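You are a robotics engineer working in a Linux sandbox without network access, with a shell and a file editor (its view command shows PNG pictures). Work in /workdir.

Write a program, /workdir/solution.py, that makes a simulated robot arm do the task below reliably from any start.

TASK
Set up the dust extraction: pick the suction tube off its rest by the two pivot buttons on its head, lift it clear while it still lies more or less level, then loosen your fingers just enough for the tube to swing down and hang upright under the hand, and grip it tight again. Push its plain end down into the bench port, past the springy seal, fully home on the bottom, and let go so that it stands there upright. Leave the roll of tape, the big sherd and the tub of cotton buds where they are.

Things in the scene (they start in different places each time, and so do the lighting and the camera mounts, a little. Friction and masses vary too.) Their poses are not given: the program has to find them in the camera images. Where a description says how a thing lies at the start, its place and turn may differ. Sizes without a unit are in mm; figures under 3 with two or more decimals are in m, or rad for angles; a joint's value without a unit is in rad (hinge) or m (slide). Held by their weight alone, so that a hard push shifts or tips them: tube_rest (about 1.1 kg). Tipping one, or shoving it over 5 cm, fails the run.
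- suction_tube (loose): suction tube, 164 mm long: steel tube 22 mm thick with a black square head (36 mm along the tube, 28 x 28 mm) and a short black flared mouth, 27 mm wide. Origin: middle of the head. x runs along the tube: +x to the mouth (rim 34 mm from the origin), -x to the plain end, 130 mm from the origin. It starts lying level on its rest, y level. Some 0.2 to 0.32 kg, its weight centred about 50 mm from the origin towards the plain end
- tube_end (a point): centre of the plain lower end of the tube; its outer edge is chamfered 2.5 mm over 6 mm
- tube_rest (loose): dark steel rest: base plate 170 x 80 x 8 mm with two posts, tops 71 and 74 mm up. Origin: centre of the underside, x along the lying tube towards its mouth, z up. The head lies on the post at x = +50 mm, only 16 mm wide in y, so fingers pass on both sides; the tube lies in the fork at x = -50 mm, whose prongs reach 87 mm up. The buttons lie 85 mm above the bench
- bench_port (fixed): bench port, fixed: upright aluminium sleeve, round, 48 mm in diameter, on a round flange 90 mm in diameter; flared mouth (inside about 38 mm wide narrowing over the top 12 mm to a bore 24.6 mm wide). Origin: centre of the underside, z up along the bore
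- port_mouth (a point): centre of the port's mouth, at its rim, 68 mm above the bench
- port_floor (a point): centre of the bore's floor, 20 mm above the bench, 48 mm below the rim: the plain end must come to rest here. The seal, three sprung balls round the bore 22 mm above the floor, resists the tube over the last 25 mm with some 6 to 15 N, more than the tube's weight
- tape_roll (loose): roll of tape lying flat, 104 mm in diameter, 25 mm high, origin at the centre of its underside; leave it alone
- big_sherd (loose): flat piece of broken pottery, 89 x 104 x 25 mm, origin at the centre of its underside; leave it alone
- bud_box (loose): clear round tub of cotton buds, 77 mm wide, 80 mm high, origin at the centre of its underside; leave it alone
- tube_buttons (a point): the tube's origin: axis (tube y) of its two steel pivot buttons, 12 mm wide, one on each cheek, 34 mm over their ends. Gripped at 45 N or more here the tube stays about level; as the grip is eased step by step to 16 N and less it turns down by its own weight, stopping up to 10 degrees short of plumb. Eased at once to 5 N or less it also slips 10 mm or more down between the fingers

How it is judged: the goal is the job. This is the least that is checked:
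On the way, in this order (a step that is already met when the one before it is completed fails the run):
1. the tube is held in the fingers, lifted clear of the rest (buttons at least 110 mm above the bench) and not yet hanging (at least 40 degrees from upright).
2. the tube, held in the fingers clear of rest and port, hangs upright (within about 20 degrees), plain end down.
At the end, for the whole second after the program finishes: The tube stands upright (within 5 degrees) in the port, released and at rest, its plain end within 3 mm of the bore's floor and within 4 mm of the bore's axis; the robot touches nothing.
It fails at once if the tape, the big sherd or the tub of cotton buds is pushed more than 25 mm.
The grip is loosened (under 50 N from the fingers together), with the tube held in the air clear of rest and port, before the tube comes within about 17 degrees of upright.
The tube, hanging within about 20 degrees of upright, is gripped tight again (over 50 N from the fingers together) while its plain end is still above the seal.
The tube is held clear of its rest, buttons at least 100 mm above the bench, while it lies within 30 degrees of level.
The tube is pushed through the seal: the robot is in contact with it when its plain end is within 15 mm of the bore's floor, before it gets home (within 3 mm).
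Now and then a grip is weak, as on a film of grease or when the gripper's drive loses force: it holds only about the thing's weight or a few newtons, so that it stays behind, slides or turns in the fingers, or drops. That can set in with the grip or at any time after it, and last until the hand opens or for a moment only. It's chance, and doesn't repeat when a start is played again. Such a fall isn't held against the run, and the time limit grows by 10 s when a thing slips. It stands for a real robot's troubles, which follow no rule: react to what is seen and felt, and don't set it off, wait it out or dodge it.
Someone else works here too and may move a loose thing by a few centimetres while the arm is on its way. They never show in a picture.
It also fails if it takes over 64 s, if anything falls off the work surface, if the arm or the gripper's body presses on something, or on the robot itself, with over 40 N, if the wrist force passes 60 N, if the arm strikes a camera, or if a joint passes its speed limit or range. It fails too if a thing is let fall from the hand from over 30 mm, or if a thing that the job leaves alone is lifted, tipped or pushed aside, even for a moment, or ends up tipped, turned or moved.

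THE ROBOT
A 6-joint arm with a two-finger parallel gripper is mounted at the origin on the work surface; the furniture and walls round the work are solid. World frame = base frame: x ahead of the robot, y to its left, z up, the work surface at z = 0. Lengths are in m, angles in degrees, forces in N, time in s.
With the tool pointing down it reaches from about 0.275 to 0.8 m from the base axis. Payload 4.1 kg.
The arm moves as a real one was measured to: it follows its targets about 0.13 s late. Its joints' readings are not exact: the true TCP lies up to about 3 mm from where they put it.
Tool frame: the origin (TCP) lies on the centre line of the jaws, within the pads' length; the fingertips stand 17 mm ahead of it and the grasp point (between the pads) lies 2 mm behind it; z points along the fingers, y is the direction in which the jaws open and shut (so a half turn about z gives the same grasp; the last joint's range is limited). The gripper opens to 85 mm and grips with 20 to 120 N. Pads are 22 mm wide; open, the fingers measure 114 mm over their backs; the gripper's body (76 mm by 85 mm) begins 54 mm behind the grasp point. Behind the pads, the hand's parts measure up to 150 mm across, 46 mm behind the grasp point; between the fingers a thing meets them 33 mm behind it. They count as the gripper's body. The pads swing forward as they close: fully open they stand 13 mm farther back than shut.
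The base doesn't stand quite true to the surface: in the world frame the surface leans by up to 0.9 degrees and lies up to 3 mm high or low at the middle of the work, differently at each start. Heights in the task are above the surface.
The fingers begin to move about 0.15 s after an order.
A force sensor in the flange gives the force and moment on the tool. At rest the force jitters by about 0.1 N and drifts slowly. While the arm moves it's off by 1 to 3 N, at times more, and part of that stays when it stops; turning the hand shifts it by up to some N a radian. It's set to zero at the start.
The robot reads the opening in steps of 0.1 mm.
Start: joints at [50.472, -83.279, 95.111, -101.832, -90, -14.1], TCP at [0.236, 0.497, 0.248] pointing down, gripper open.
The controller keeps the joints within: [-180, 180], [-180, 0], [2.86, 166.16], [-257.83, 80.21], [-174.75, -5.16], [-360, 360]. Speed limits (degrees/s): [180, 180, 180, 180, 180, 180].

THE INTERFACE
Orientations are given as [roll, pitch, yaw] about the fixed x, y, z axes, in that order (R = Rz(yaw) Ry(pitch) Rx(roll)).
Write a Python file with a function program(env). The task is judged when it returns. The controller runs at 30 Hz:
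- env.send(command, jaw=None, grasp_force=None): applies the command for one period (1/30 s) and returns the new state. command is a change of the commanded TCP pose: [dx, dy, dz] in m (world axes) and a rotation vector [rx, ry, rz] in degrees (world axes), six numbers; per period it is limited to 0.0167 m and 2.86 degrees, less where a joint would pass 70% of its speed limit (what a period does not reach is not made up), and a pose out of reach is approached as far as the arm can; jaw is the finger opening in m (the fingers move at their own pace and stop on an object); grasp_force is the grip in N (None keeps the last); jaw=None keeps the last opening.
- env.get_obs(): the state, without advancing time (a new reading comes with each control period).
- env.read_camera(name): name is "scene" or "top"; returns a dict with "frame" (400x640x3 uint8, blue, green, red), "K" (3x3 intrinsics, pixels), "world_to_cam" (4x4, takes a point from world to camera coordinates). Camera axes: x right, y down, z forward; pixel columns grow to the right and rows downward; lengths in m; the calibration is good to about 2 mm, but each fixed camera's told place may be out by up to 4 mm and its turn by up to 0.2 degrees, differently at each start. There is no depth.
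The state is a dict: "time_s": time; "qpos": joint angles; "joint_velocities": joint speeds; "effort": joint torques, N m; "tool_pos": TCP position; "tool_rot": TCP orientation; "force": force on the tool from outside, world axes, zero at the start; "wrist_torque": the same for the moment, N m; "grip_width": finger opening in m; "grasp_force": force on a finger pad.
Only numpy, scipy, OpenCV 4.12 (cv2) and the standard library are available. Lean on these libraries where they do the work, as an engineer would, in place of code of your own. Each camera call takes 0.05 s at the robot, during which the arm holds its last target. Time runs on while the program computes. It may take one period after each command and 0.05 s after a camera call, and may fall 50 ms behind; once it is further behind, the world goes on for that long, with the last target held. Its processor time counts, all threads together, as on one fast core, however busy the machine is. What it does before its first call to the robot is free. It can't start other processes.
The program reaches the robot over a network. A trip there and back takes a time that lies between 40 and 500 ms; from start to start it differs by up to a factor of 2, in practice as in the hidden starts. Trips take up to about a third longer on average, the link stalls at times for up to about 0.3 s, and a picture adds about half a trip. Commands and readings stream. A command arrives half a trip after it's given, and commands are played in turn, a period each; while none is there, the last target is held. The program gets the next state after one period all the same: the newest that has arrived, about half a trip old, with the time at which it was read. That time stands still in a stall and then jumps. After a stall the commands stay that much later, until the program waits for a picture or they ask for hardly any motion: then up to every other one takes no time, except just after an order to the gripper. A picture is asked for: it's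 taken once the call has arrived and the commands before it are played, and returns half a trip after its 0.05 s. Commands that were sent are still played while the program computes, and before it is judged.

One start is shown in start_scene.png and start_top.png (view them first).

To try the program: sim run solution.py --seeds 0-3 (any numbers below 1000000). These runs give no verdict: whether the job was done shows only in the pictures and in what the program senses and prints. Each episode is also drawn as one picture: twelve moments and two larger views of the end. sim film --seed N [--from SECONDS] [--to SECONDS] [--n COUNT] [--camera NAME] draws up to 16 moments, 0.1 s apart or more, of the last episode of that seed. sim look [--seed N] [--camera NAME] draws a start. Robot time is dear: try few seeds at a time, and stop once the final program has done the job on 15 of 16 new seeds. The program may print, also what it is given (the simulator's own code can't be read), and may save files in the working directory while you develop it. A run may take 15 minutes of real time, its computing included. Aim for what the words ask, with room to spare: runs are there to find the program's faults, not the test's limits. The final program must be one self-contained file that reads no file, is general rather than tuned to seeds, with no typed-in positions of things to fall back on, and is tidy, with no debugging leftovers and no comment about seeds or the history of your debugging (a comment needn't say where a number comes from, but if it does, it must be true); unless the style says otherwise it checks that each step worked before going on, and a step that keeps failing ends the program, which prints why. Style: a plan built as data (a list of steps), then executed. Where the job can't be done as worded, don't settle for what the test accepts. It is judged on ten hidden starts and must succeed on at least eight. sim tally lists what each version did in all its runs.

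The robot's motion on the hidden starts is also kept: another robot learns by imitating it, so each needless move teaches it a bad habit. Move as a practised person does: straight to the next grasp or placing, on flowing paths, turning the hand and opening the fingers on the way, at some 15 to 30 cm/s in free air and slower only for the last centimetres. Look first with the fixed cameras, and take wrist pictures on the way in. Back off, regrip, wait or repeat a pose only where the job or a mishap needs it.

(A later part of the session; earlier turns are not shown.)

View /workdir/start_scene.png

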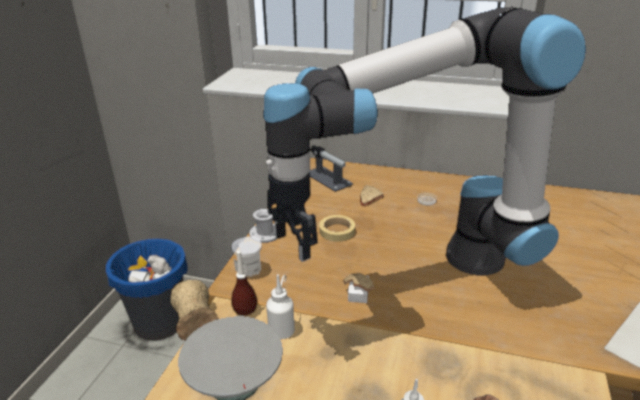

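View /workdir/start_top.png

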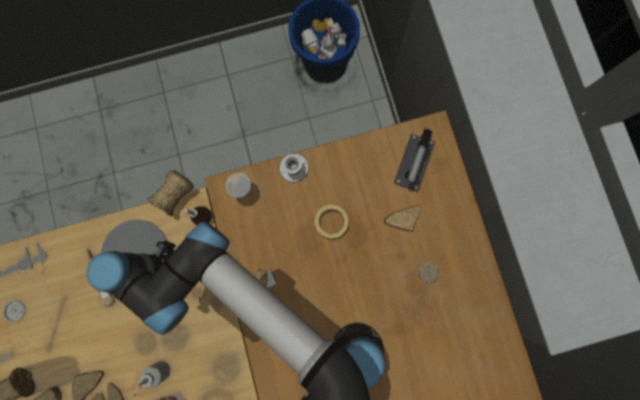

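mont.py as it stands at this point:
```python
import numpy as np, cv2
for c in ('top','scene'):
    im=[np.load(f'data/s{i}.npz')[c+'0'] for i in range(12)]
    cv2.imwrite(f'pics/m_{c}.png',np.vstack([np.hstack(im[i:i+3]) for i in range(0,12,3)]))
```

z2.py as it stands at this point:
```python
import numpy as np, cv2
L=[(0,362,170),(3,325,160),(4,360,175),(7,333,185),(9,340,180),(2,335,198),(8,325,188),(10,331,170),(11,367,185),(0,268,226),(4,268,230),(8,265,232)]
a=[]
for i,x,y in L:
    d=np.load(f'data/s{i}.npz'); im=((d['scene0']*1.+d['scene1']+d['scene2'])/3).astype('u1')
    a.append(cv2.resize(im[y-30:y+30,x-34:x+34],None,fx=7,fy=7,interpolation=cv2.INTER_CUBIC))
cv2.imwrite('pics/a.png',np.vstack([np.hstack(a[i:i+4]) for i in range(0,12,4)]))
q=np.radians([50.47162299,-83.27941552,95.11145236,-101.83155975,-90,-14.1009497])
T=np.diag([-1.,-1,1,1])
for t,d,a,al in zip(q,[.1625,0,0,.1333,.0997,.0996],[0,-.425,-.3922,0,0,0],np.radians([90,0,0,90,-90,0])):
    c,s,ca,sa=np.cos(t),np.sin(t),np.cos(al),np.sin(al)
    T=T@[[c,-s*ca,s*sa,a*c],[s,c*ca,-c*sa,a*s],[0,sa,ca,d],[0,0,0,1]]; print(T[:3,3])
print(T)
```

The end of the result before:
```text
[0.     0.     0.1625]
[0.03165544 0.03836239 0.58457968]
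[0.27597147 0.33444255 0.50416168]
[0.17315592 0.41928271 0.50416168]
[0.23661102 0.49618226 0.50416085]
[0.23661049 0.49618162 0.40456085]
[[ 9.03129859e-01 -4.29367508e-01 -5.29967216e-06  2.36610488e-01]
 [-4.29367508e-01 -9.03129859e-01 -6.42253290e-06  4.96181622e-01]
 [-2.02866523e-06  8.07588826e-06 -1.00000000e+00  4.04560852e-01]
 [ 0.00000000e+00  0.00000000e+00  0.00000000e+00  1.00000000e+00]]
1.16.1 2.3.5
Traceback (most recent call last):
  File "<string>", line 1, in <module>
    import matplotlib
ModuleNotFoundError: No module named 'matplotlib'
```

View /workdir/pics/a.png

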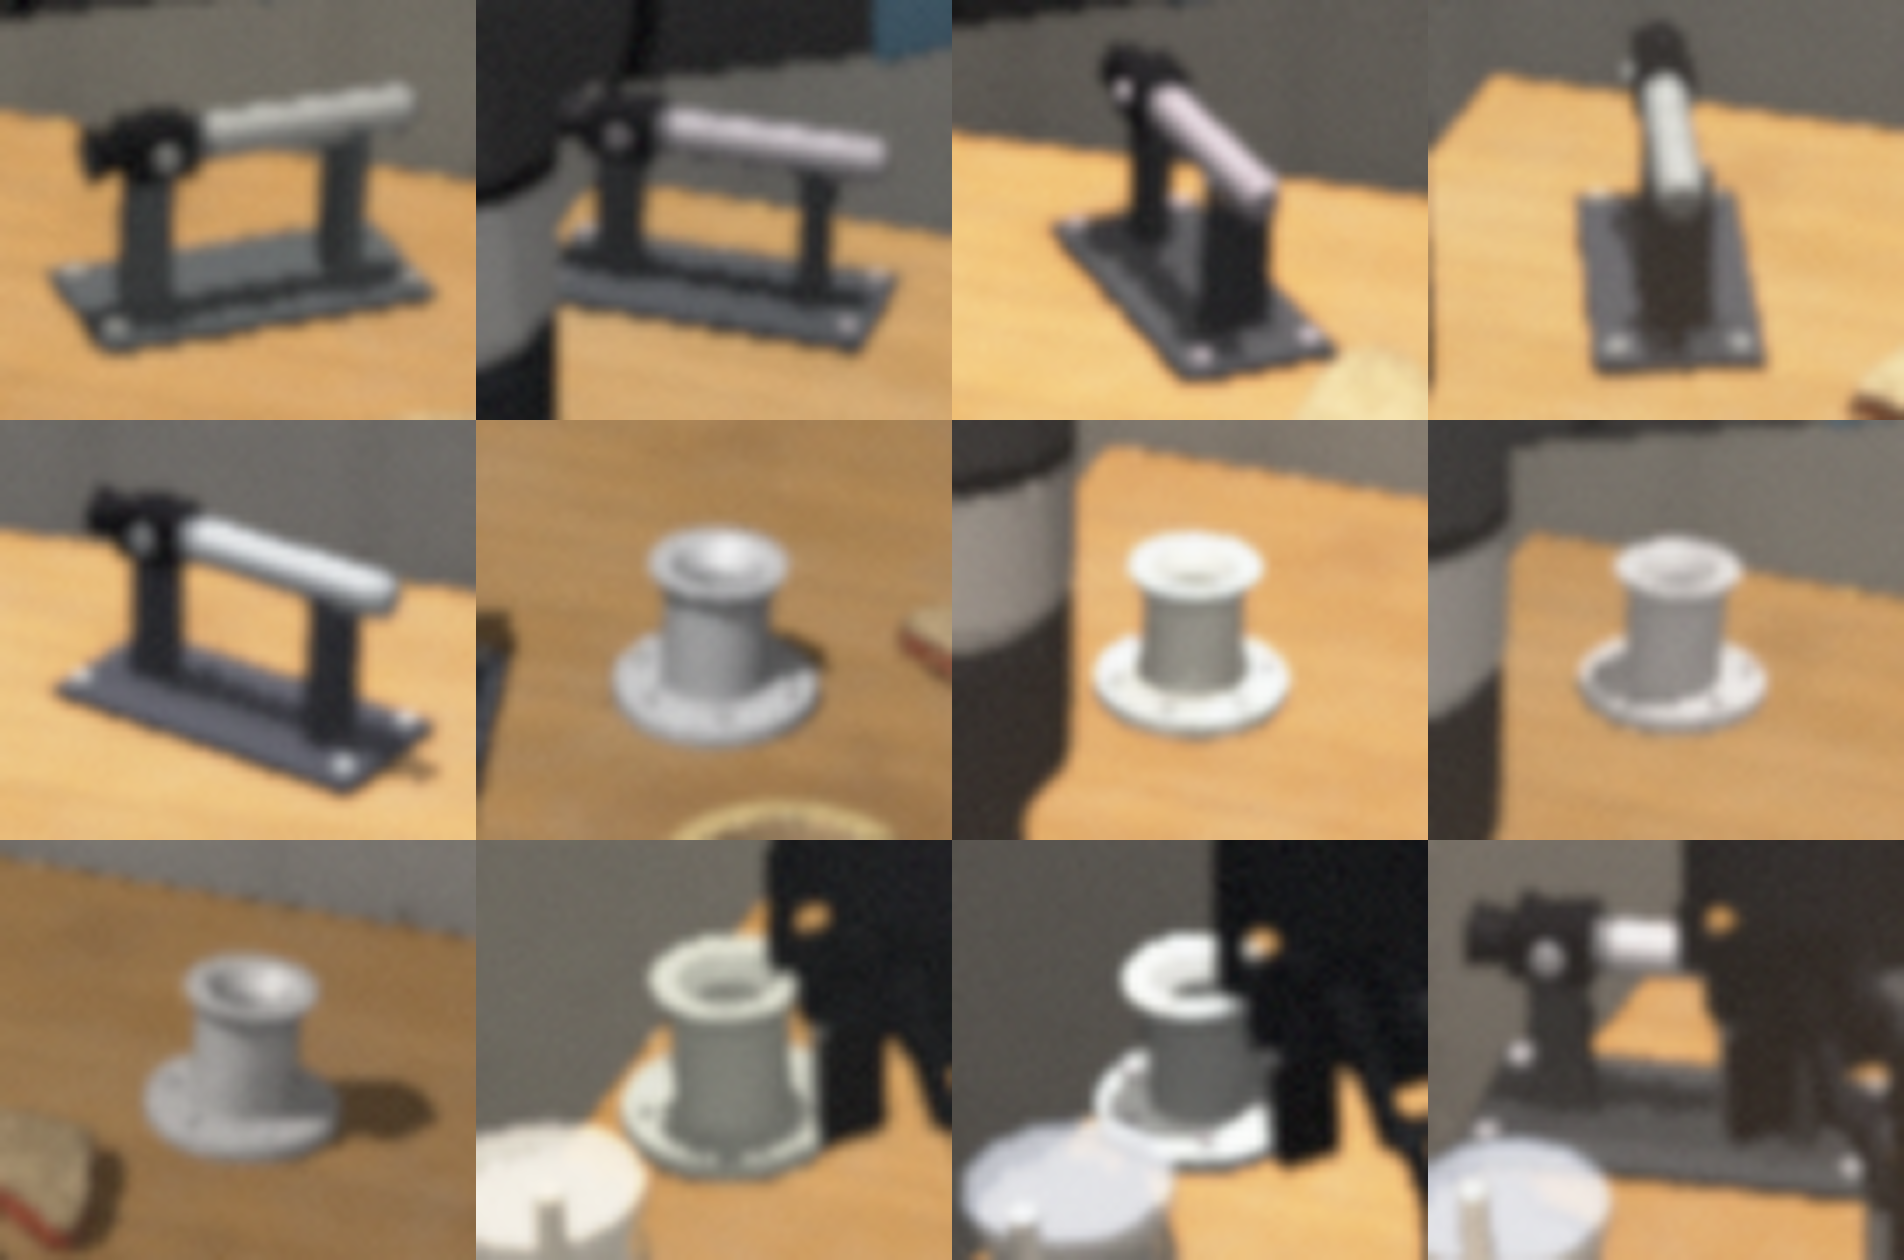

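```bash
cd /workdir; cat > vis.py <<'E'
import itertools

import cv2
import numpy as np
from scipy.optimize import approx_fprime, least_squares
from scipy.spatial.transform import Rotation

cv2.setNumThreads(1)
MM = 1e-3
UP = np.array([0.0, 0.0, 1.0])
BUTTON_HEIGHT = 85 * MM

def box(x, y, z):
    return np.array(list(itertools.product(x, y, z))) * MM

def ring(radius, z, x=0.0, y=0.0, n=24):
    a = np.linspace(0, 2 * np.pi, n, endpoint=False)
    return np.c_[x + radius * np.cos(a), y + radius * np.sin(a), np.full(n, z)] * MM

def rod(*sections):
    return np.vstack([ring(r, x, n=12)[:, [2, 0, 1]] for r, x in sections])

STEEL = ("steel", rod((8.5, -130), (11, -124), (11, -18)))
TUBE = [STEEL, ("black", box((-18, 18), (-14, 14), (-14, 14))), ("black", rod((11, 18), (13.5, 34)))]
def mkrest(bx=73,by=28,p1=10,p2=7,w2=17,br=5):
  return [("plate", box((-135, 35), (-40, 40), (-85, -77))),
        *[("bolt", ring(br, -76, x-50, y, 8)) for x in (-bx, bx) for y in (-by, by)],
        ("post", box((-p1, p1), (-8, 8), (-77, -14))),
        ("post", box((-100-p2, -100+p2), (-w2, w2), (-77, 2)))]
REST=mkrest()
def mkport(ft=6,lr=30,lt=4,fr=45,sr=24):
  return [("side", np.vstack([ring(fr, 0), ring(fr, ft)])), ("top", ring(fr, ft)),
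        ("sleeve", np.vstack([ring(sr, ft), ring(sr, 64)])),
        ("side", np.vstack([ring(lr, 68-lt), ring(lr, 68)])), ("lip", ring(lr, 68)),
        ("funnel", ring(19, 68))]
PORT=mkport()

def turn(axis, degrees):
    return Rotation.from_rotvec(np.radians(degrees) * np.asarray(axis, float)).as_matrix()

def placed(parts, origin, rot=np.eye(3)):
    return [(paint, points @ rot.T + origin) for paint, points in parts]

def arm_capsules(state):
    frame, joints = np.diag([-1.0, -1, 1, 1]), []
    for q, d, a, twist in zip(state["qpos"], (0.1625, 0, 0, 0.1333, 0.0997, 0.0996),
                              (0, -0.425, -0.3922, 0, 0, 0), (90, 0, 0, 90, -90, 0)):
        link = np.eye(4)
        link[:3, :3] = turn(UP, q) @ turn([1, 0, 0], twist)
        link[:3, 3] = turn(UP, q) @ [a, 0, d]
        frame = frame @ link
        joints.append(frame)
    shoulder, elbow, wrist1, wrist2, wrist3, flange = (j[:3, 3] for j in joints)
    side, down, ahead = joints[0][:3, 2], joints[3][:3, 2], joints[5][:3, 2]
    tcp, jaws = state["tool_pos"], Rotation.from_euler("xyz", state["tool_rot"], degrees=True).as_matrix()[:, 1]
    gap = state["grip_width"] / 2 + 0.006
    out = [(np.zeros(3), shoulder, 0.085), (shoulder, shoulder + 0.15 * side, 0.075),
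            (shoulder + 0.138 * side, elbow + 0.138 * side, 0.07), (elbow + 0.15 * side, elbow, 0.075),
            (elbow, wrist1, 0.055), (wrist1 - 0.02 * side, wrist2, 0.056),
            (wrist2 - 0.025 * down, wrist3, 0.056), (wrist3 - 0.025 * ahead, tcp - 0.09 * ahead, 0.052)]
    for s in (-1, 1):
        out += [(tcp - 0.085 * ahead + s * 0.045 * jaws, tcp - 0.04 * ahead + s * (gap + 0.008) * jaws, 0.026),
                (tcp - 0.04 * ahead + s * gap * jaws, tcp + 0.006 * ahead + s * gap * jaws, 0.018)]
    return out

class View:
    def __init__(self, shot, state):
        self.image = shot["frame"].astype(np.float32)
        self.K, self.T = np.asarray(shot["K"]), np.asarray(shot["world_to_cam"])
        self.P = self.K @ self.T[:3]
        self.eye = -self.T[:3, :3].T @ self.T[:3, 3]
        self.clear = np.ones(self.image.shape[:2], np.uint8)
        for a, b, radius in arm_capsules(state):
            discs = [self.project(p) + ring(radius / MM, 0)[:, :2] * self.K[0, 0] / (self.P[2] @ [*p, 1]) for p in (a, b)]
            cv2.fillConvexPoly(self.clear, cv2.convexHull(np.vstack(discs).round().astype(np.int32)), 0)
        blue, green, red = cv2.split(cv2.GaussianBlur(self.image, (0, 0), 0.6))
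        self.wood = np.clip(((red - blue) / (red + blue + 25) - 0.12) / 0.14, 0, 1)
        self.light = np.log((blue + green + red) / 3 + 15)

    def project(self, points):
        h = points @ self.P[:, :3].T + self.P[:, 3]
        return h[..., :2] / h[..., 2:]

    def plan(self, layer, corner, size, z, cell):
        H = self.P @ [[cell, 0, corner[0]], [0, cell, corner[1]], [0, 0, z], [0, 0, 1]]
        return cv2.warpPerspective(layer, H, size, flags=cv2.INTER_LINEAR | cv2.WARP_INVERSE_MAP)

def coverage(view, parts, paints, corner, size, fine=4):
    labels = np.zeros((size[1] * fine, size[0] * fine), np.uint8)
    for paint, points in parts:
        uv = ((view.project(points) - corner + 0.5) * fine - 0.5) * 16
        cv2.fillConvexPoly(labels, cv2.convexHull(uv.round().astype(np.int32)), paints.index(paint) + 1, shift=4)
    layers = [cv2.resize(cv2.compare(labels, k + 1, cv2.CMP_EQ), size, interpolation=cv2.INTER_AREA) for k in range(len(paints))]
    return cv2.GaussianBlur(np.dstack(layers).astype(np.float32) / 255, (0, 0), BLUR).reshape(size[1], size[0], -1)
BLUR=0.85
DBG={}
def fit(view, model, start, rounds=2):
    x = np.array(start, float)
    for _ in range(rounds):
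        parts = model(x)
        paints = list(dict.fromkeys(paint for paint, _ in parts))
        uv = view.project(np.vstack([points for _, points in parts]))
        lo = np.maximum(uv.min(0).astype(int) - 9, 0)
        hi = np.minimum(uv.max(0).astype(int) + 10, view.clear.shape[::-1])
        size, window = tuple(int(v) for v in hi - lo), np.s_[lo[1]:hi[1], lo[0]:hi[0]]
        image, clear = view.image[window], view.clear[window] > 0
        cover = coverage(view, parts, paints, lo, size)
        body = cover.sum(2) > 0.5
        away = cv2.distanceTransform((~body).astype(np.uint8), cv2.DIST_L2, 3)
        around = ((away > 2.5) & clear).astype(np.float32)
        blur = lambda a, s: cv2.GaussianBlur(a, (0, 0), s)
        spread = lambda a: blur(a, 1.5) + 1e-3 * blur(a, 6)
        backdrop = spread(image * around[..., None]) / (spread(around)[..., None] + 1e-9)
        used = (away <= 2.5) & clear
        seen, behind = image[used], backdrop[used]
        def mismatch(x):
            c = coverage(view, model(x), paints, lo, size)[used]
            own = seen - behind * (1 - c.sum(1, keepdims=True))
            colours = np.linalg.solve(c.T @ c + 1e-2 * np.eye(len(paints)), c.T @ own)
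            mismatch.colours=colours
            DBG.update(image=image,used=used,pred=seen-own+c@colours)
            return (own - c @ colours).ravel().astype(float)
        x0=x
        r = least_squares(lambda d: mismatch(x0+d), np.zeros(len(x)), jac=lambda d: approx_fprime(x0+d-0.0, mismatch, 0.6), loss="soft_l1", f_scale=8.0, max_nfev=6, ftol=2e-3)
        x = x0+r.x
    res=mismatch(x)
    return dict(x=x, colours=dict(zip(paints, mismatch.colours.mean(1).round())), shown=(body & clear).sum() / body.sum(),
                match=1 - (res ** 2).sum() / ((seen - behind) ** 2).sum(), cost=r.cost/len(res))

CELL = 4 * MM
def patch(shape, yaw, reach=40):
    g = np.arange(-reach, reach + 1) * CELL / MM
    gx, gy = np.meshgrid(g, g)
    c, s = np.cos(np.radians(yaw)), np.sin(np.radians(yaw))
    return shape(c * gx + s * gy, np.abs(c * gy - s * gx)).astype(np.float32)
def mean_kernel(m): return m/m.sum()

def search_tube(view, centre, half, yaws, height, on_rest):
    n = int((half + 0.14) / CELL)
    corner, size = np.array(centre[:2]) - n * CELL, (2 * n + 1, 2 * n + 1)
    clear = view.clear.astype(np.float32)
    typical = np.median(view.light[view.wood > 0.9])
    steel = (1 - view.wood) * np.clip((view.light - typical + 0.65) / 0.5, 0, 1) * clear
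    black = (1 - view.wood) * np.clip((typical - 0.7 - view.light) / 0.4, 0, 1) * clear
    dark = (1 - view.wood) * np.clip((typical - 0.25 - view.light) / 0.3, 0, 1) * clear
    steel, black = (view.plan(a, corner, size, height+3*MM, CELL) for a in (steel, black))
    dark = view.plan(dark, corner, size, 6 * MM, CELL)
    best = []
    for yaw in yaws:
        K = lambda f: mean_kernel(patch(f, yaw,36))
        bar = K(lambda x, y: (x > -126) & (x < -22) & (y < 7)) - K(lambda x, y: (x > -140) & (x < 20) & (y < 26) & ((y > 16) | (x > -14)))
        score = cv2.filter2D(steel, -1, bar) + 0.5*cv2.filter2D(black, -1, K(lambda x, y: (x > -16) & (x < 30) & (y < 11)))
        if on_rest:
            score += 0.7*cv2.filter2D(dark, -1, K(lambda x, y: (x > -135) & (x < 35) & (y < 40))-K(lambda x, y: (x > -150) & (x < 50) & (y < 55)&((x < -139) | (x > 39) | (y > 44))))
        m = n - int(half / CELL)
        _, top, _, at = cv2.minMaxLoc(score[m:-m, m:-m])
        best.append((top, *(corner + (np.array(at) + m) * CELL) / MM, yaw))
    return sorted(best)[::-1]

def search_port(view, centre, half):
    n = int(half / (2*MM)); cell=2*MM
    corner, size = np.array(centre[:2]) - n * cell, (2 * n + 1, 2 * n + 1)
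    g = np.arange(-32, 33) * 2.0
    r = np.hypot(*np.meshgrid(g, g))
    band = lambda a, b: mean_kernel(((r >= a) & (r < b)).astype(np.float32))
    clear = view.clear.astype(np.float32)
    grey = view.plan((1 - view.wood)*clear, corner, size, 6 * MM, cell)
    light = view.plan(view.light, corner, size, 64 * MM, cell)
    disc = cv2.filter2D(grey, -1, band(34, 43) - band(49, 60))
    bore = cv2.filter2D(light, -1, band(20, 28) - band(7, 15))
    score = np.clip(disc,0,1)*np.clip(bore,0,0.3)/0.3*cv2.filter2D(grey, -1, band(0, 43))**2
    out=[]
    for _ in range(2):
        _, top, _, at = cv2.minMaxLoc(score); out.append((top,*(corner+np.array(at)*cell)/MM))
        cv2.circle(score,at,25,0,-1)
    return out

def tube_on_rest(x, z=85, R=None): return placed((R or REST) + TUBE, np.array([x[0], x[1], z]) * MM, turn(UP, x[2]))
def port_at(x, z=0, P=None): return placed(P or PORT, np.array([x[0], x[1], z]) * MM)
E
cat > t1.py <<'E'
from vis import *
import time,pickle
st=dict(qpos=[50.472,-83.279,95.111,-101.832,-90,-14.1],tool_pos=np.array([.236,.497,.248]),tool_rot=[180,0,64.57],grip_width=.085)
np.set_printoptions(precision=2,suppress=True,linewidth=200)
ims=[];out=[]
def dbg():
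    a=DBG['image'].copy(); b=a.copy()*.5; b[DBG['used']]=DBG['pred']
    ims.append(cv2.resize(np.hstack([a,b]).clip(0,255).astype('u1'),(480,240),interpolation=cv2.INTER_CUBIC))
for i in range(12):
    d=np.load(f'data/s{i}.npz')
    V={c:View(dict(frame=d[c+'0'],K=d[c+'K'],world_to_cam=d[c+'T']),st) for c in('top','scene')}
    v=V['top']; t=time.time()
    b=search_tube(v,(.5,0),.35,range(0,360,12),.085,True); t1=time.time()
    f=fit(v,tube_on_rest,b[0][1:]); t2=time.time(); dbg()
    print(i,np.array(b[0]),np.array([c for c in b if np.hypot(c[1]-b[0][1],c[2]-b[0][2])>30][0]),f['x'],round(f['match'],2),f['colours'].values(),round(t1-t,2),round(t2-t1,2))
    p=search_port(v,(.5,0),.4); g=fit(v,port_at,p[0][1:]); dbg()
    print('   ',np.array(p).ravel(),g['x'],g['match'],round(time.time()-t2,2))
    out.append((f['x'],g['x']))
    for m,x in((tube_on_rest,f['x']),(port_at,g['x'])):
        try:
            h=fit(V['scene'],m,x,3); dbg(); print('      scene',h['x']-x,round(h['match'],2),round(h['shown'],2))
        except Exception as e: ims.append(ims[-1]*0)
pickle.dump(out,open('data/fits.pkl','wb'))
cv2.imwrite('pics/a.png',np.vstack([np.hstack(ims[i:i+4]) for i in range(0,32,4)]))
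E
OMP_NUM_THREADS=1 python3 t1.py | sed 's/np.float64//g;s/np.float32//g'
```

View /workdir/pics/a.png

```text
0 [   1.69  500.   -160.     60.  ] [  1.35 844.   108.   144.  ] [ 505.33 -161.21   54.85] 0.93 dict_values([(48.0), (97.0), (26.0), (115.0), (24.0)]) 0.2 0.06
    [   0.95  532.    218.      0.48  502.   -170.  ] [534.07 217.43] 0.7269578312869733 0.05
      scene [ 1.15  2.9  -1.24] 0.93 1.0
      scene [-0.37  4.55] 0.84 0.74
1 [  1.58 584.    92.   312.  ] [  1.34 848.   108.   144.  ] [582.89  95.64 314.85] 0.92 dict_values([(53.0), (152.0), (24.0), (142.0), (30.0)]) 0.2 0.06
    [   0.93  616.   -114.      0.26  506.    154.  ] [ 615.2  -113.88] 0.8707012636375187 0.05
      scene [-2.68 -2.6   3.2 ] nan 0.0
      scene [ 2.17 -2.83] 0.71 0.15
2 [  1.61 560.    20.   300.  ] [  1.33 848.   104.   144.  ] [555.62  22.3  296.49] 0.94 dict_values([(46.0), (109.0), (27.0), (135.0), (28.0)]) 0.19 0.05
    [  0.98 444.   -52.     0.47 556.    24.  ] [444.79 -48.37] 0.9112792072865841 0.05
      scene [-1.97 -0.45 -1.2 ] 0.96 0.0
      scene [-7.67  5.14] 0.78 1.0
3 [   1.62  652.   -204.     24.  ] [  1.33 848.   100.   144.  ] [ 655.14 -208.62   18.29] 0.93 dict_values([(50.0), (157.0), (19.0), (131.0), (33.0)]) 0.19 0.05
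    [   0.98  488.    120.      0.32  562.   -228.  ] [488.03 119.97] 0.949014136863938 0.04
      scene [3.87 1.64 0.39] 0.94 0.56
      scene [-1.39 -2.93] 0.3 0.01
4 [   1.73  532.   -248.    324.  ] [  1.32 844.   100.   144.  ] [ 529.45 -247.44  323.68] 0.94 dict_values([(53.0), (168.0), (10.0), (134.0), (37.0)]) 0.19 0.05
    [   0.8   548.    196.      0.39  530.   -248.  ] [549.37 196.23] 0.9299068093310692 0.04
      scene [ 5.48  1.51 -1.18] 0.92 0.92
      scene [10.53 -2.2 ] 0.9 0.6
5 [  1.57 596.   132.   324.  ] [  1.33 848.   100.   144.  ] [592.69 131.07 321.57] 0.94 dict_values([(64.0), (184.0), (17.0), (144.0), (32.0)]) 0.19 0.05
    [  0.86 552.   -94.     0.29 512.   180.  ] [552.97 -95.32] 0.9331350067648645 0.04
      scene [ 8.2  -4.07  0.55] 0.98 0.35
      scene [ 9.94 -6.71] 0.95 0.28
6 [  1.32 848.    96.   144.  ] [  1.08 848.    56.   192.  ] [852.75  95.9  144.82] 0.66 dict_values([(40.0), (96.0), (44.0), (91.0), (24.0)]) 0.19 0.04
    [   0.95  604.   -156.      0.28  590.    130.  ] [ 602.48 -154.12] 0.888351552671228 0.04
      scene [ 6.48 -0.57 -8.02] 0.44 1.0
      scene [ 6.47 -8.93] 0.89 0.08
7 [   1.48  556.   -196.    300.  ] [  1.28 848.   112.   144.  ] [ 561.51 -191.15  305.92] 0.96 dict_values([(52.0), (136.0), (20.0), (111.0), (29.0)]) 0.19 0.04
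    [   0.87  542.    208.      0.51  562.   -188.  ] [543.39 208.54] 0.932187187203731 0.04
      scene [-6.92  5.72  0.67] 0.91 0.98
      scene [-0.46 -1.72] 0.89 0.34
8 [  1.63 572.   240.    24.  ] [  1.35 844.   104.   144.  ] [571.38 240.46  26.56] 0.95 dict_values([(62.0), (193.0), (7.0), (160.0), (38.0)]) 0.19 0.05
    [   0.86  544.   -102.      0.22  572.    238.  ] [ 544.48 -101.78] 0.952605466018351 0.04
      scene [10.   -6.08 -2.32] 0.81 0.53
      scene [ 9.71 -7.59] 0.96 0.81
9 [   1.75  544.   -192.      0.  ] [  1.35 848.   100.   144.  ] [ 541.65 -193.89   -3.87] 0.95 dict_values([(57.0), (171.0), (18.0), (141.0), (34.0)]) 0.19 0.04
    [   0.99  530.    166.      0.5   538.   -194.  ] [530.16 165.36] 0.7940780880171041 0.04
      scene [-7.82  4.76  0.92] 0.93 1.0
      scene [-8.57  3.89] 0.98 0.12
10 [  1.34 848.   104.   144.  ] [  1.16 600.    96.   324.  ] [851.28 104.27 143.71] 0.66 dict_values([(54.0), (127.0), (56.0), (120.0), (27.0)]) 0.2 0.05
    [   0.96  572.   -188.      0.29  602.    104.  ] [ 571.1 -187.6] 0.8148729244529351 0.04
      scene [ 2.4  -0.48  1.71] 0.1 1.0
      scene [-1.02  1.74] 0.88 1.0
11 [  1.5 528.   36.  312. ] [  1.36 836.   100.   144.  ] [529.6   39.29 314.89] 0.88 dict_values([(52.0), (146.0), (23.0), (137.0), (23.0)]) 0.19 0.05
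    [   0.98  402.   -158.      0.54  524.     44.  ] [ 404.29 -155.44] 0.9071361498158689 0.05
      scene [-0.64  2.98  0.36] 0.95 0.11
      scene [1.29 2.27] 0.77 1.0
/workdir/vis.py:128: RuntimeWarning: invalid value encountered in scalar divide
  match=1 - (res ** 2).sum() / ((seen - behind) ** 2).sum(), cost=r.cost/len(res))
```

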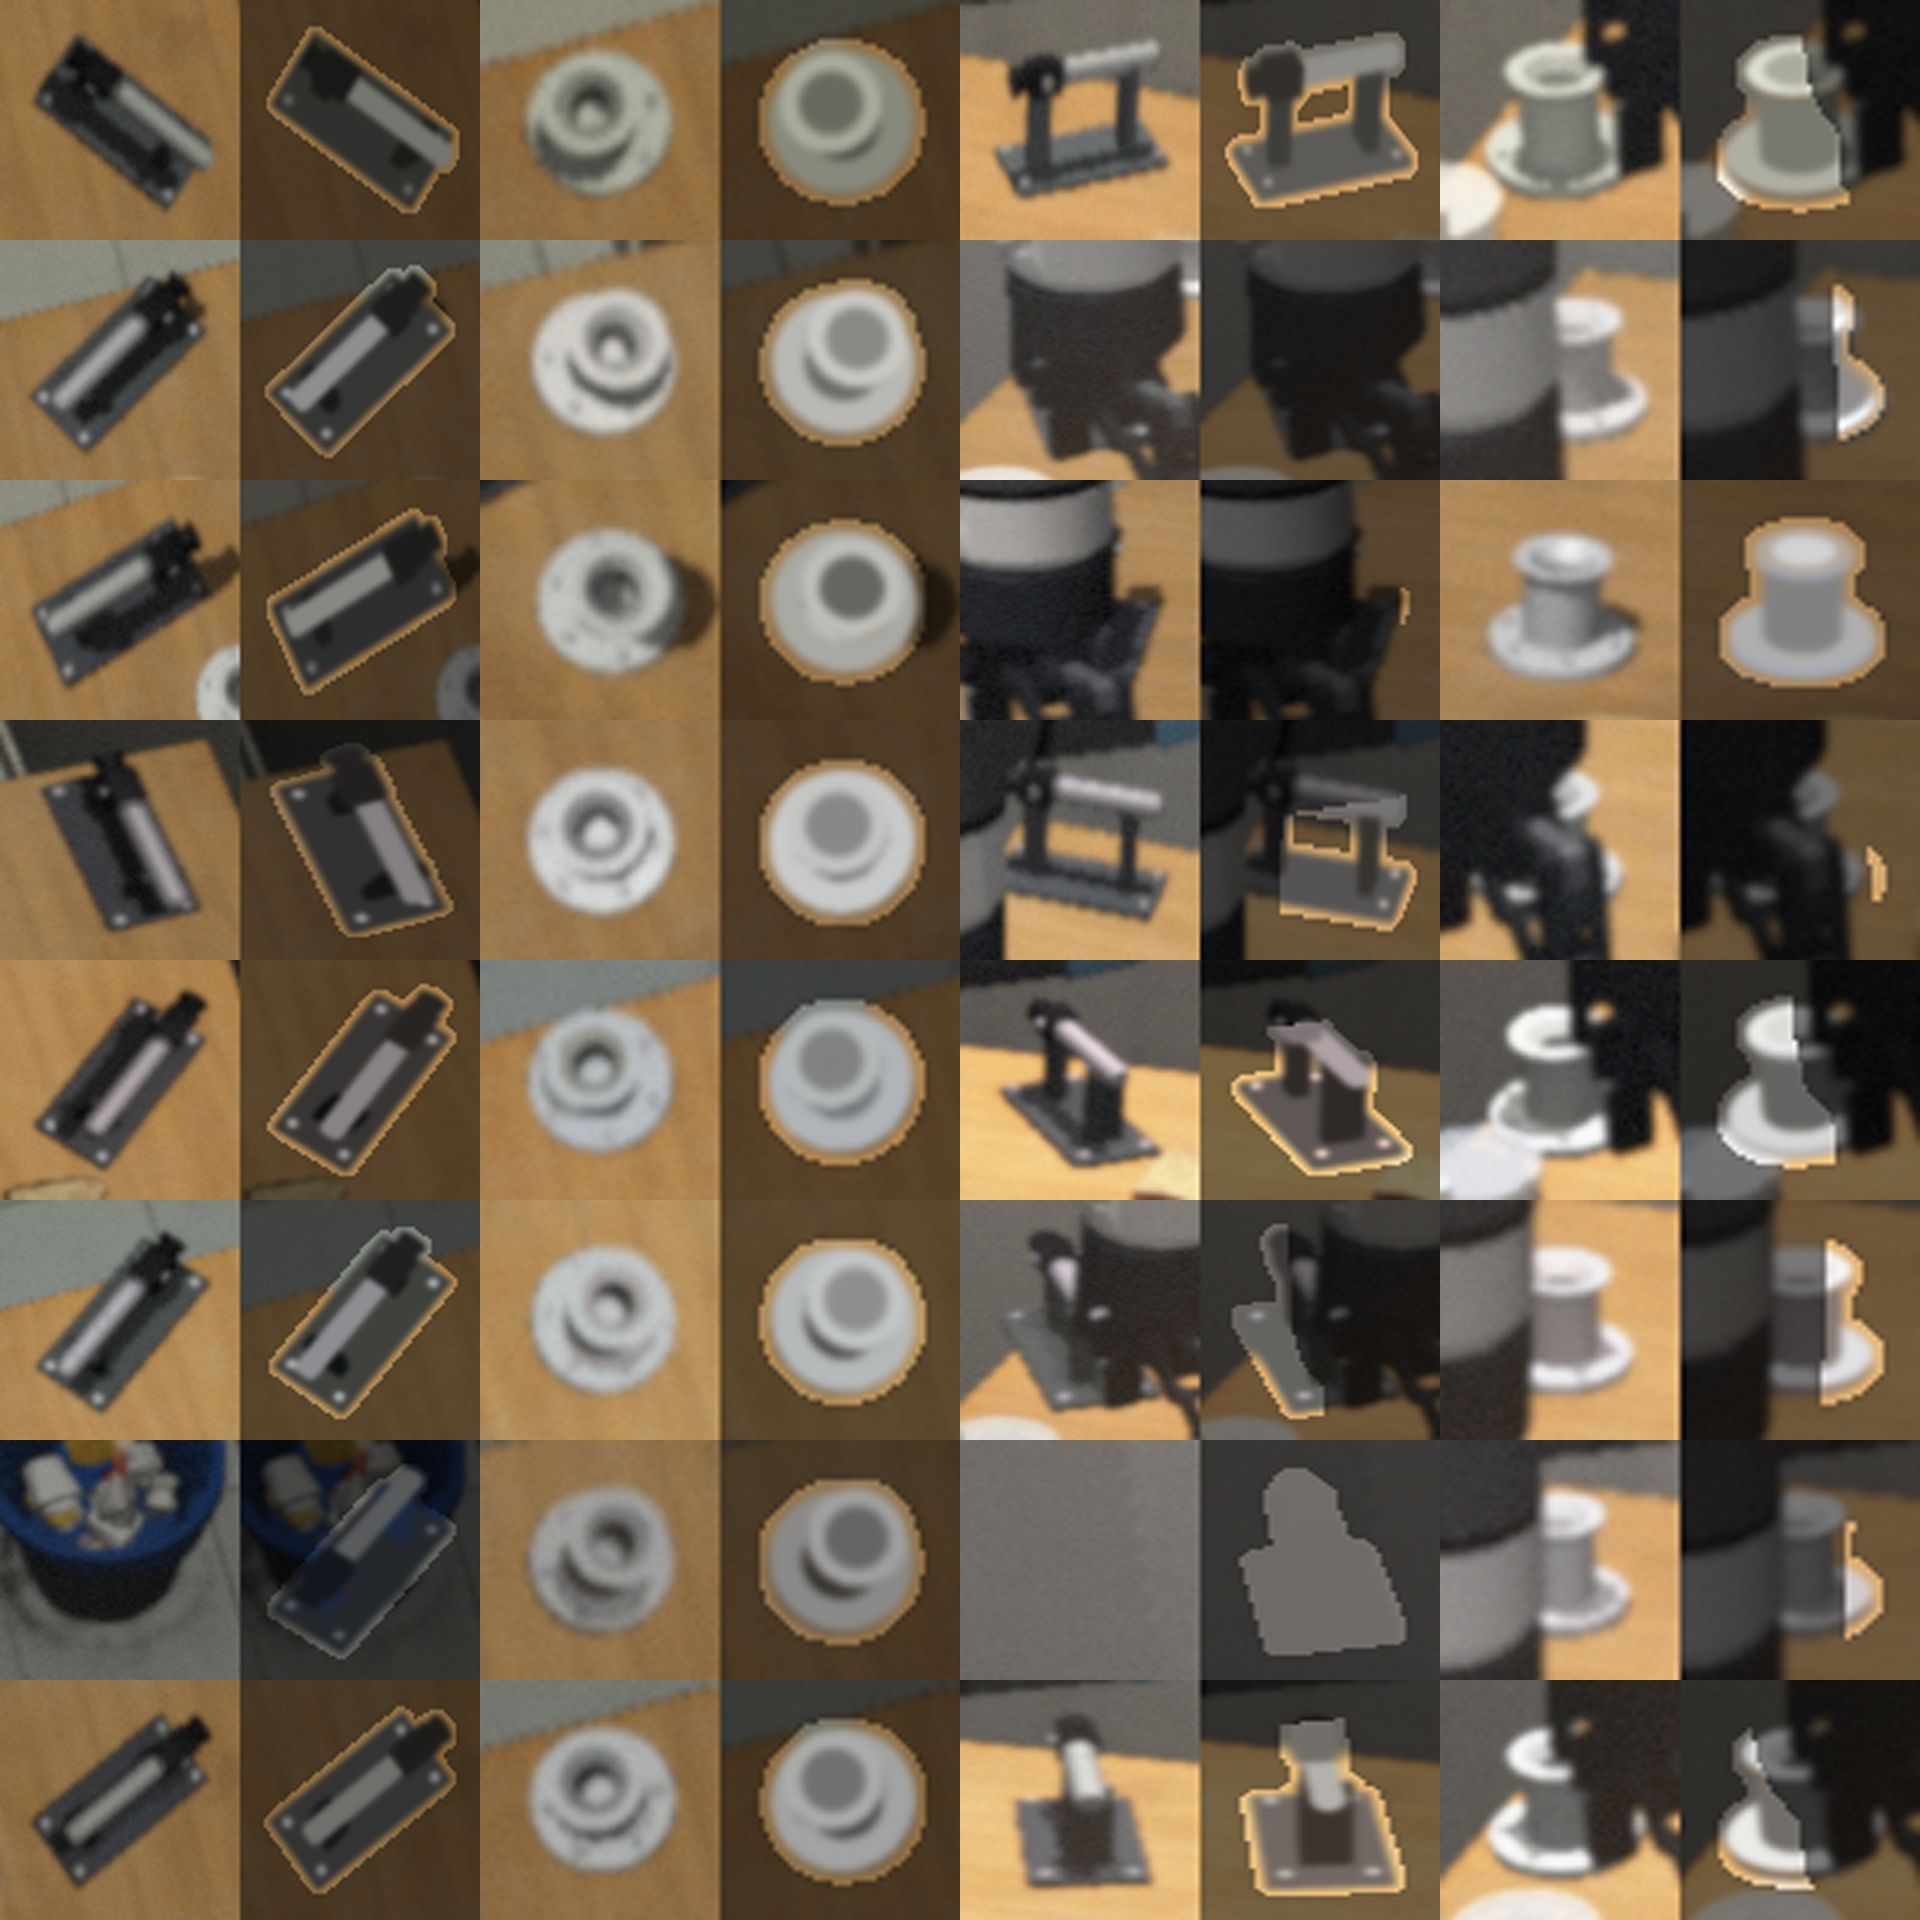

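```bash
cd /workdir; cat > t2.py <<'E'
import vis
from vis import *
import pickle
st=dict(qpos=[50.472,-83.279,95.111,-101.832,-90,-14.1],tool_pos=np.array([.236,.497,.248]),tool_rot=[180,0,64.57],grip_width=.085)
np.set_printoptions(precision=1,suppress=True,linewidth=200)
out=pickle.load(open('data/fits.pkl','rb'))
def V(i,c):
    d=np.load(f'data/s{i}.npz'); return View(dict(frame=d[c+'0'],K=d[c+'K'],world_to_cam=d[c+'T']),st)
for b in (.6,.75,.85,1.0,1.15):
    vis.BLUR=b; print(b,np.mean([fit(V(i,'top'),tube_on_rest,out[i][0])['cost'] for i in (1,3,4,5,7,8,9)]),np.mean([fit(V(i,'scene'),port_at,out[i][1],3)['cost'] for i in (2,10,11)]))
vis.BLUR=.9
for c,L in(('top',(0,1,2,3,4,5,7,8,9,11)),('scene',(0,4,7,9))):
  for i in L:
    def m(x): return placed(mkrest(*x[5:10]),np.array([x[0],x[1],85])*MM,turn(UP,x[2]))+placed(placed(TUBE,np.array([x[3],x[4],0])*MM),np.array([x[0],x[1],85])*MM,turn(UP,x[2]))
    v=V(i,c); x=fit(v,tube_on_rest,out[i][0],3)['x']
    f=fit(v,m,[*x,0,0,73,28,10,7,17],4); print(c,i,f['x']-np.r_[x,np.zeros(7)])
for c,L in(('top',(1,2,3,5,8)),('scene',(2,10,11,8))):
  for i in L:
    v=V(i,c); x=fit(v,port_at,out[i][1],3)['x']
    f=fit(v,lambda x:port_at(x,0,mkport(*x[2:])),[*x,6,30,4,45,24],4); print(c,i,f['x']-np.r_[x,np.zeros(5)])
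E
OMP_NUM_THREADS=1 python3 t2.py
python3 - <<'E'
s=open('vis.py').read()
s=s.replace("np.clip((view.light - typical + 0.65) / 0.5, 0, 1)","np.clip((view.light - typical + 0.9) / 0.8, 0, 1)").replace("np.clip((typical - 0.25 - view.light) / 0.3, 0, 1)","np.clip((typical - 0.1 - view.light) / 0.35, 0, 1)")
s=s.replace("    best = []\n","""    wood = view.plan(view.wood, corner, size, 0, CELL)
    near_bench = cv2.blur(wood, (41, 41)) > 0.15
    best = []
""").replace("        m = n - int(half / CELL)","        score *= near_bench\n        m = n - int(half / CELL)")
open('vis.py','w').write(s)
E
OMP_NUM_THREADS=1 python3 t1.py 2>&1| sed 's/np.float64//g;s/np.float32//g' | grep '^[0-9]'
```

```text
0.6 60.56286160457575 74.33823577016653
0.75 56.92654451803477 74.12733266229692
0.85 55.22875275747981 74.39917617895425
1.0 53.62758394771972 75.143932622722
1.15 52.86281896255699 76.01113380072042
top 0 [ 0.6 -0.1 -1.9 -4.  -2.9 75.4 30.4 14.2  5.5 15.9]
top 1 [-0.7  0.2  0.7  1.2  2.  75.1 29.2 10.3  8.  17.2]
top 2 [-1.2 -0.2  0.1 -0.5  2.5 75.3 28.4  9.9  8.1 16. ]
top 3 [ 0.7 -0.1 -0.5 -1.6 -0.7 75.3 28.1 18.8 14.1 13.2]
top 4 [ 0.4  1.2  0.3  2.8 -2.6 74.9 28.6 10.6  8.9 17.7]
top 5 [-0.9 -0.8 -0.2  1.1  2.3 75.  28.1 20.8 15.3 15.5]
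top 7 [ 0.3  0.7  0.2  1.5 -1.1 75.1 28.  10.5 10.5 14.4]
top 8 [-0.5 -0.2  0.1  0.8  0.4 75.1 28.5 10.  16.2 14.5]
top 9 [ 0.   0.1 -0.2  1.2 -0.6 74.5 27.9 26.9 29.6 13.3]
top 11 [-0.7 -2.1  0.4 -1.2  3.1 75.8 27.6 10.2  7.2 16.9]
scene 0 [-0.5  2.7  0.6 -5.1 -4.3 76.4 29.   9.2  3.9 15.8]
scene 4 [ 0.2  1.9  0.7  4.5 -4.6 74.2 29.   8.   6.4 13.9]
scene 7 [-0.2 -0.2 -0.1 19.  -1.8 73.3 28.9 10.  14.1 14.8]
scene 9 [-1.   1.6 -0.7  7.5 -4.3 73.6 28.1  9.3  5.1 15.2]
top 1 [-0.2  0.   6.2 30.5  4.1 45.2 23.2]
top 2 [ 0.5 -0.2 18.7 26.1  5.6 41.4 20.7]
top 3 [-0.2  0.   7.8 30.7  4.5 45.1 25.5]
top 5 [-0.  -0.2  6.7 30.1  2.9 45.3 25.5]
top 8 [-0.1  0.   6.1 30.2  4.  45.4 23.1]
scene 2 [-0.4  1.6  5.4 29.1  3.  41.9 23.7]
scene 10 [-0.6  0.1  8.2 29.9  2.2 46.5 23.5]
scene 11 [ 0.1 -0.5  3.  30.6  8.4 41.4 20.5]
scene 8 [-0.6  2.6 10.1 31.7  0.7 47.2 24.5]
0 [   1.69  508.   -168.     48.  ] [   1.29  484.   -148.     72.  ] [ 505.87 -163.31   53.51] 0.93 dict_values([(47.0), (100.0), (26.0), (116.0), (24.0)]) 0.24 0.07
1 [  1.61 584.    92.   312.  ] [  1.03 476.   212.   132.  ] [582.89  95.64 314.85] 0.92 dict_values([(53.0), (152.0), (24.0), (142.0), (30.0)]) 0.23 0.07
2 [  1.59 560.    20.   300.  ] [  1.25 528.    20.   276.  ] [555.62  22.3  296.49] 0.94 dict_values([(46.0), (109.0), (27.0), (135.0), (28.0)]) 0.23 0.06
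3 [   1.63  652.   -204.     24.  ] [   1.18  508.   -248.    192.  ] [ 655.14 -208.62   18.29] 0.93 dict_values([(50.0), (157.0), (19.0), (131.0), (33.0)]) 0.22 0.06
4 [   1.69  532.   -248.    324.  ] [   1.11  612.   -348.    180.  ] [ 529.45 -247.44  323.68] 0.94 dict_values([(53.0), (168.0), (10.0), (134.0), (37.0)]) 0.2 0.05
5 [  1.59 596.   132.   324.  ] [   1.09  684.   -148.    288.  ] [592.69 131.07 321.57] 0.94 dict_values([(64.0), (184.0), (17.0), (144.0), (32.0)]) 0.19 0.06
6 [  1.04 588.   132.   348.  ] [  0.88 436.   164.   168.  ] [586.88 130.23 348.35] 0.94 dict_values([(62.0), (152.0), (31.0), (128.0), (42.0)]) 0.2 0.04
7 [   1.4  556.  -196.   300. ] [   1.06  688.   -144.    288.  ] [ 561.51 -191.15  305.92] 0.96 dict_values([(52.0), (136.0), (20.0), (111.0), (29.0)]) 0.2 0.05
8 [  1.56 572.   240.    24.  ] [   1.1  684.  -144.   288. ] [571.38 240.46  26.56] 0.95 dict_values([(62.0), (193.0), (7.0), (160.0), (38.0)]) 0.2 0.05
9 [   1.76  544.   -192.      0.  ] [   1.15  396.   -176.    168.  ] [ 541.65 -193.89   -3.87] 0.95 dict_values([(57.0), (171.0), (18.0), (141.0), (34.0)]) 0.19 0.04
10 [  1.2 600.   96.  324. ] [  0.82 476.   184.   144.  ] [601.51  99.41 327.78] 0.95 dict_values([(71.0), (138.0), (46.0), (132.0), (40.0)]) 0.19 0.05
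11 [  1.48 528.    36.   312.  ] [  0.92 424.   152.   132.  ] [529.6   39.29 314.89] 0.88 dict_values([(52.0), (146.0), (23.0), (137.0), (23.0)]) 0.2 0.05
```

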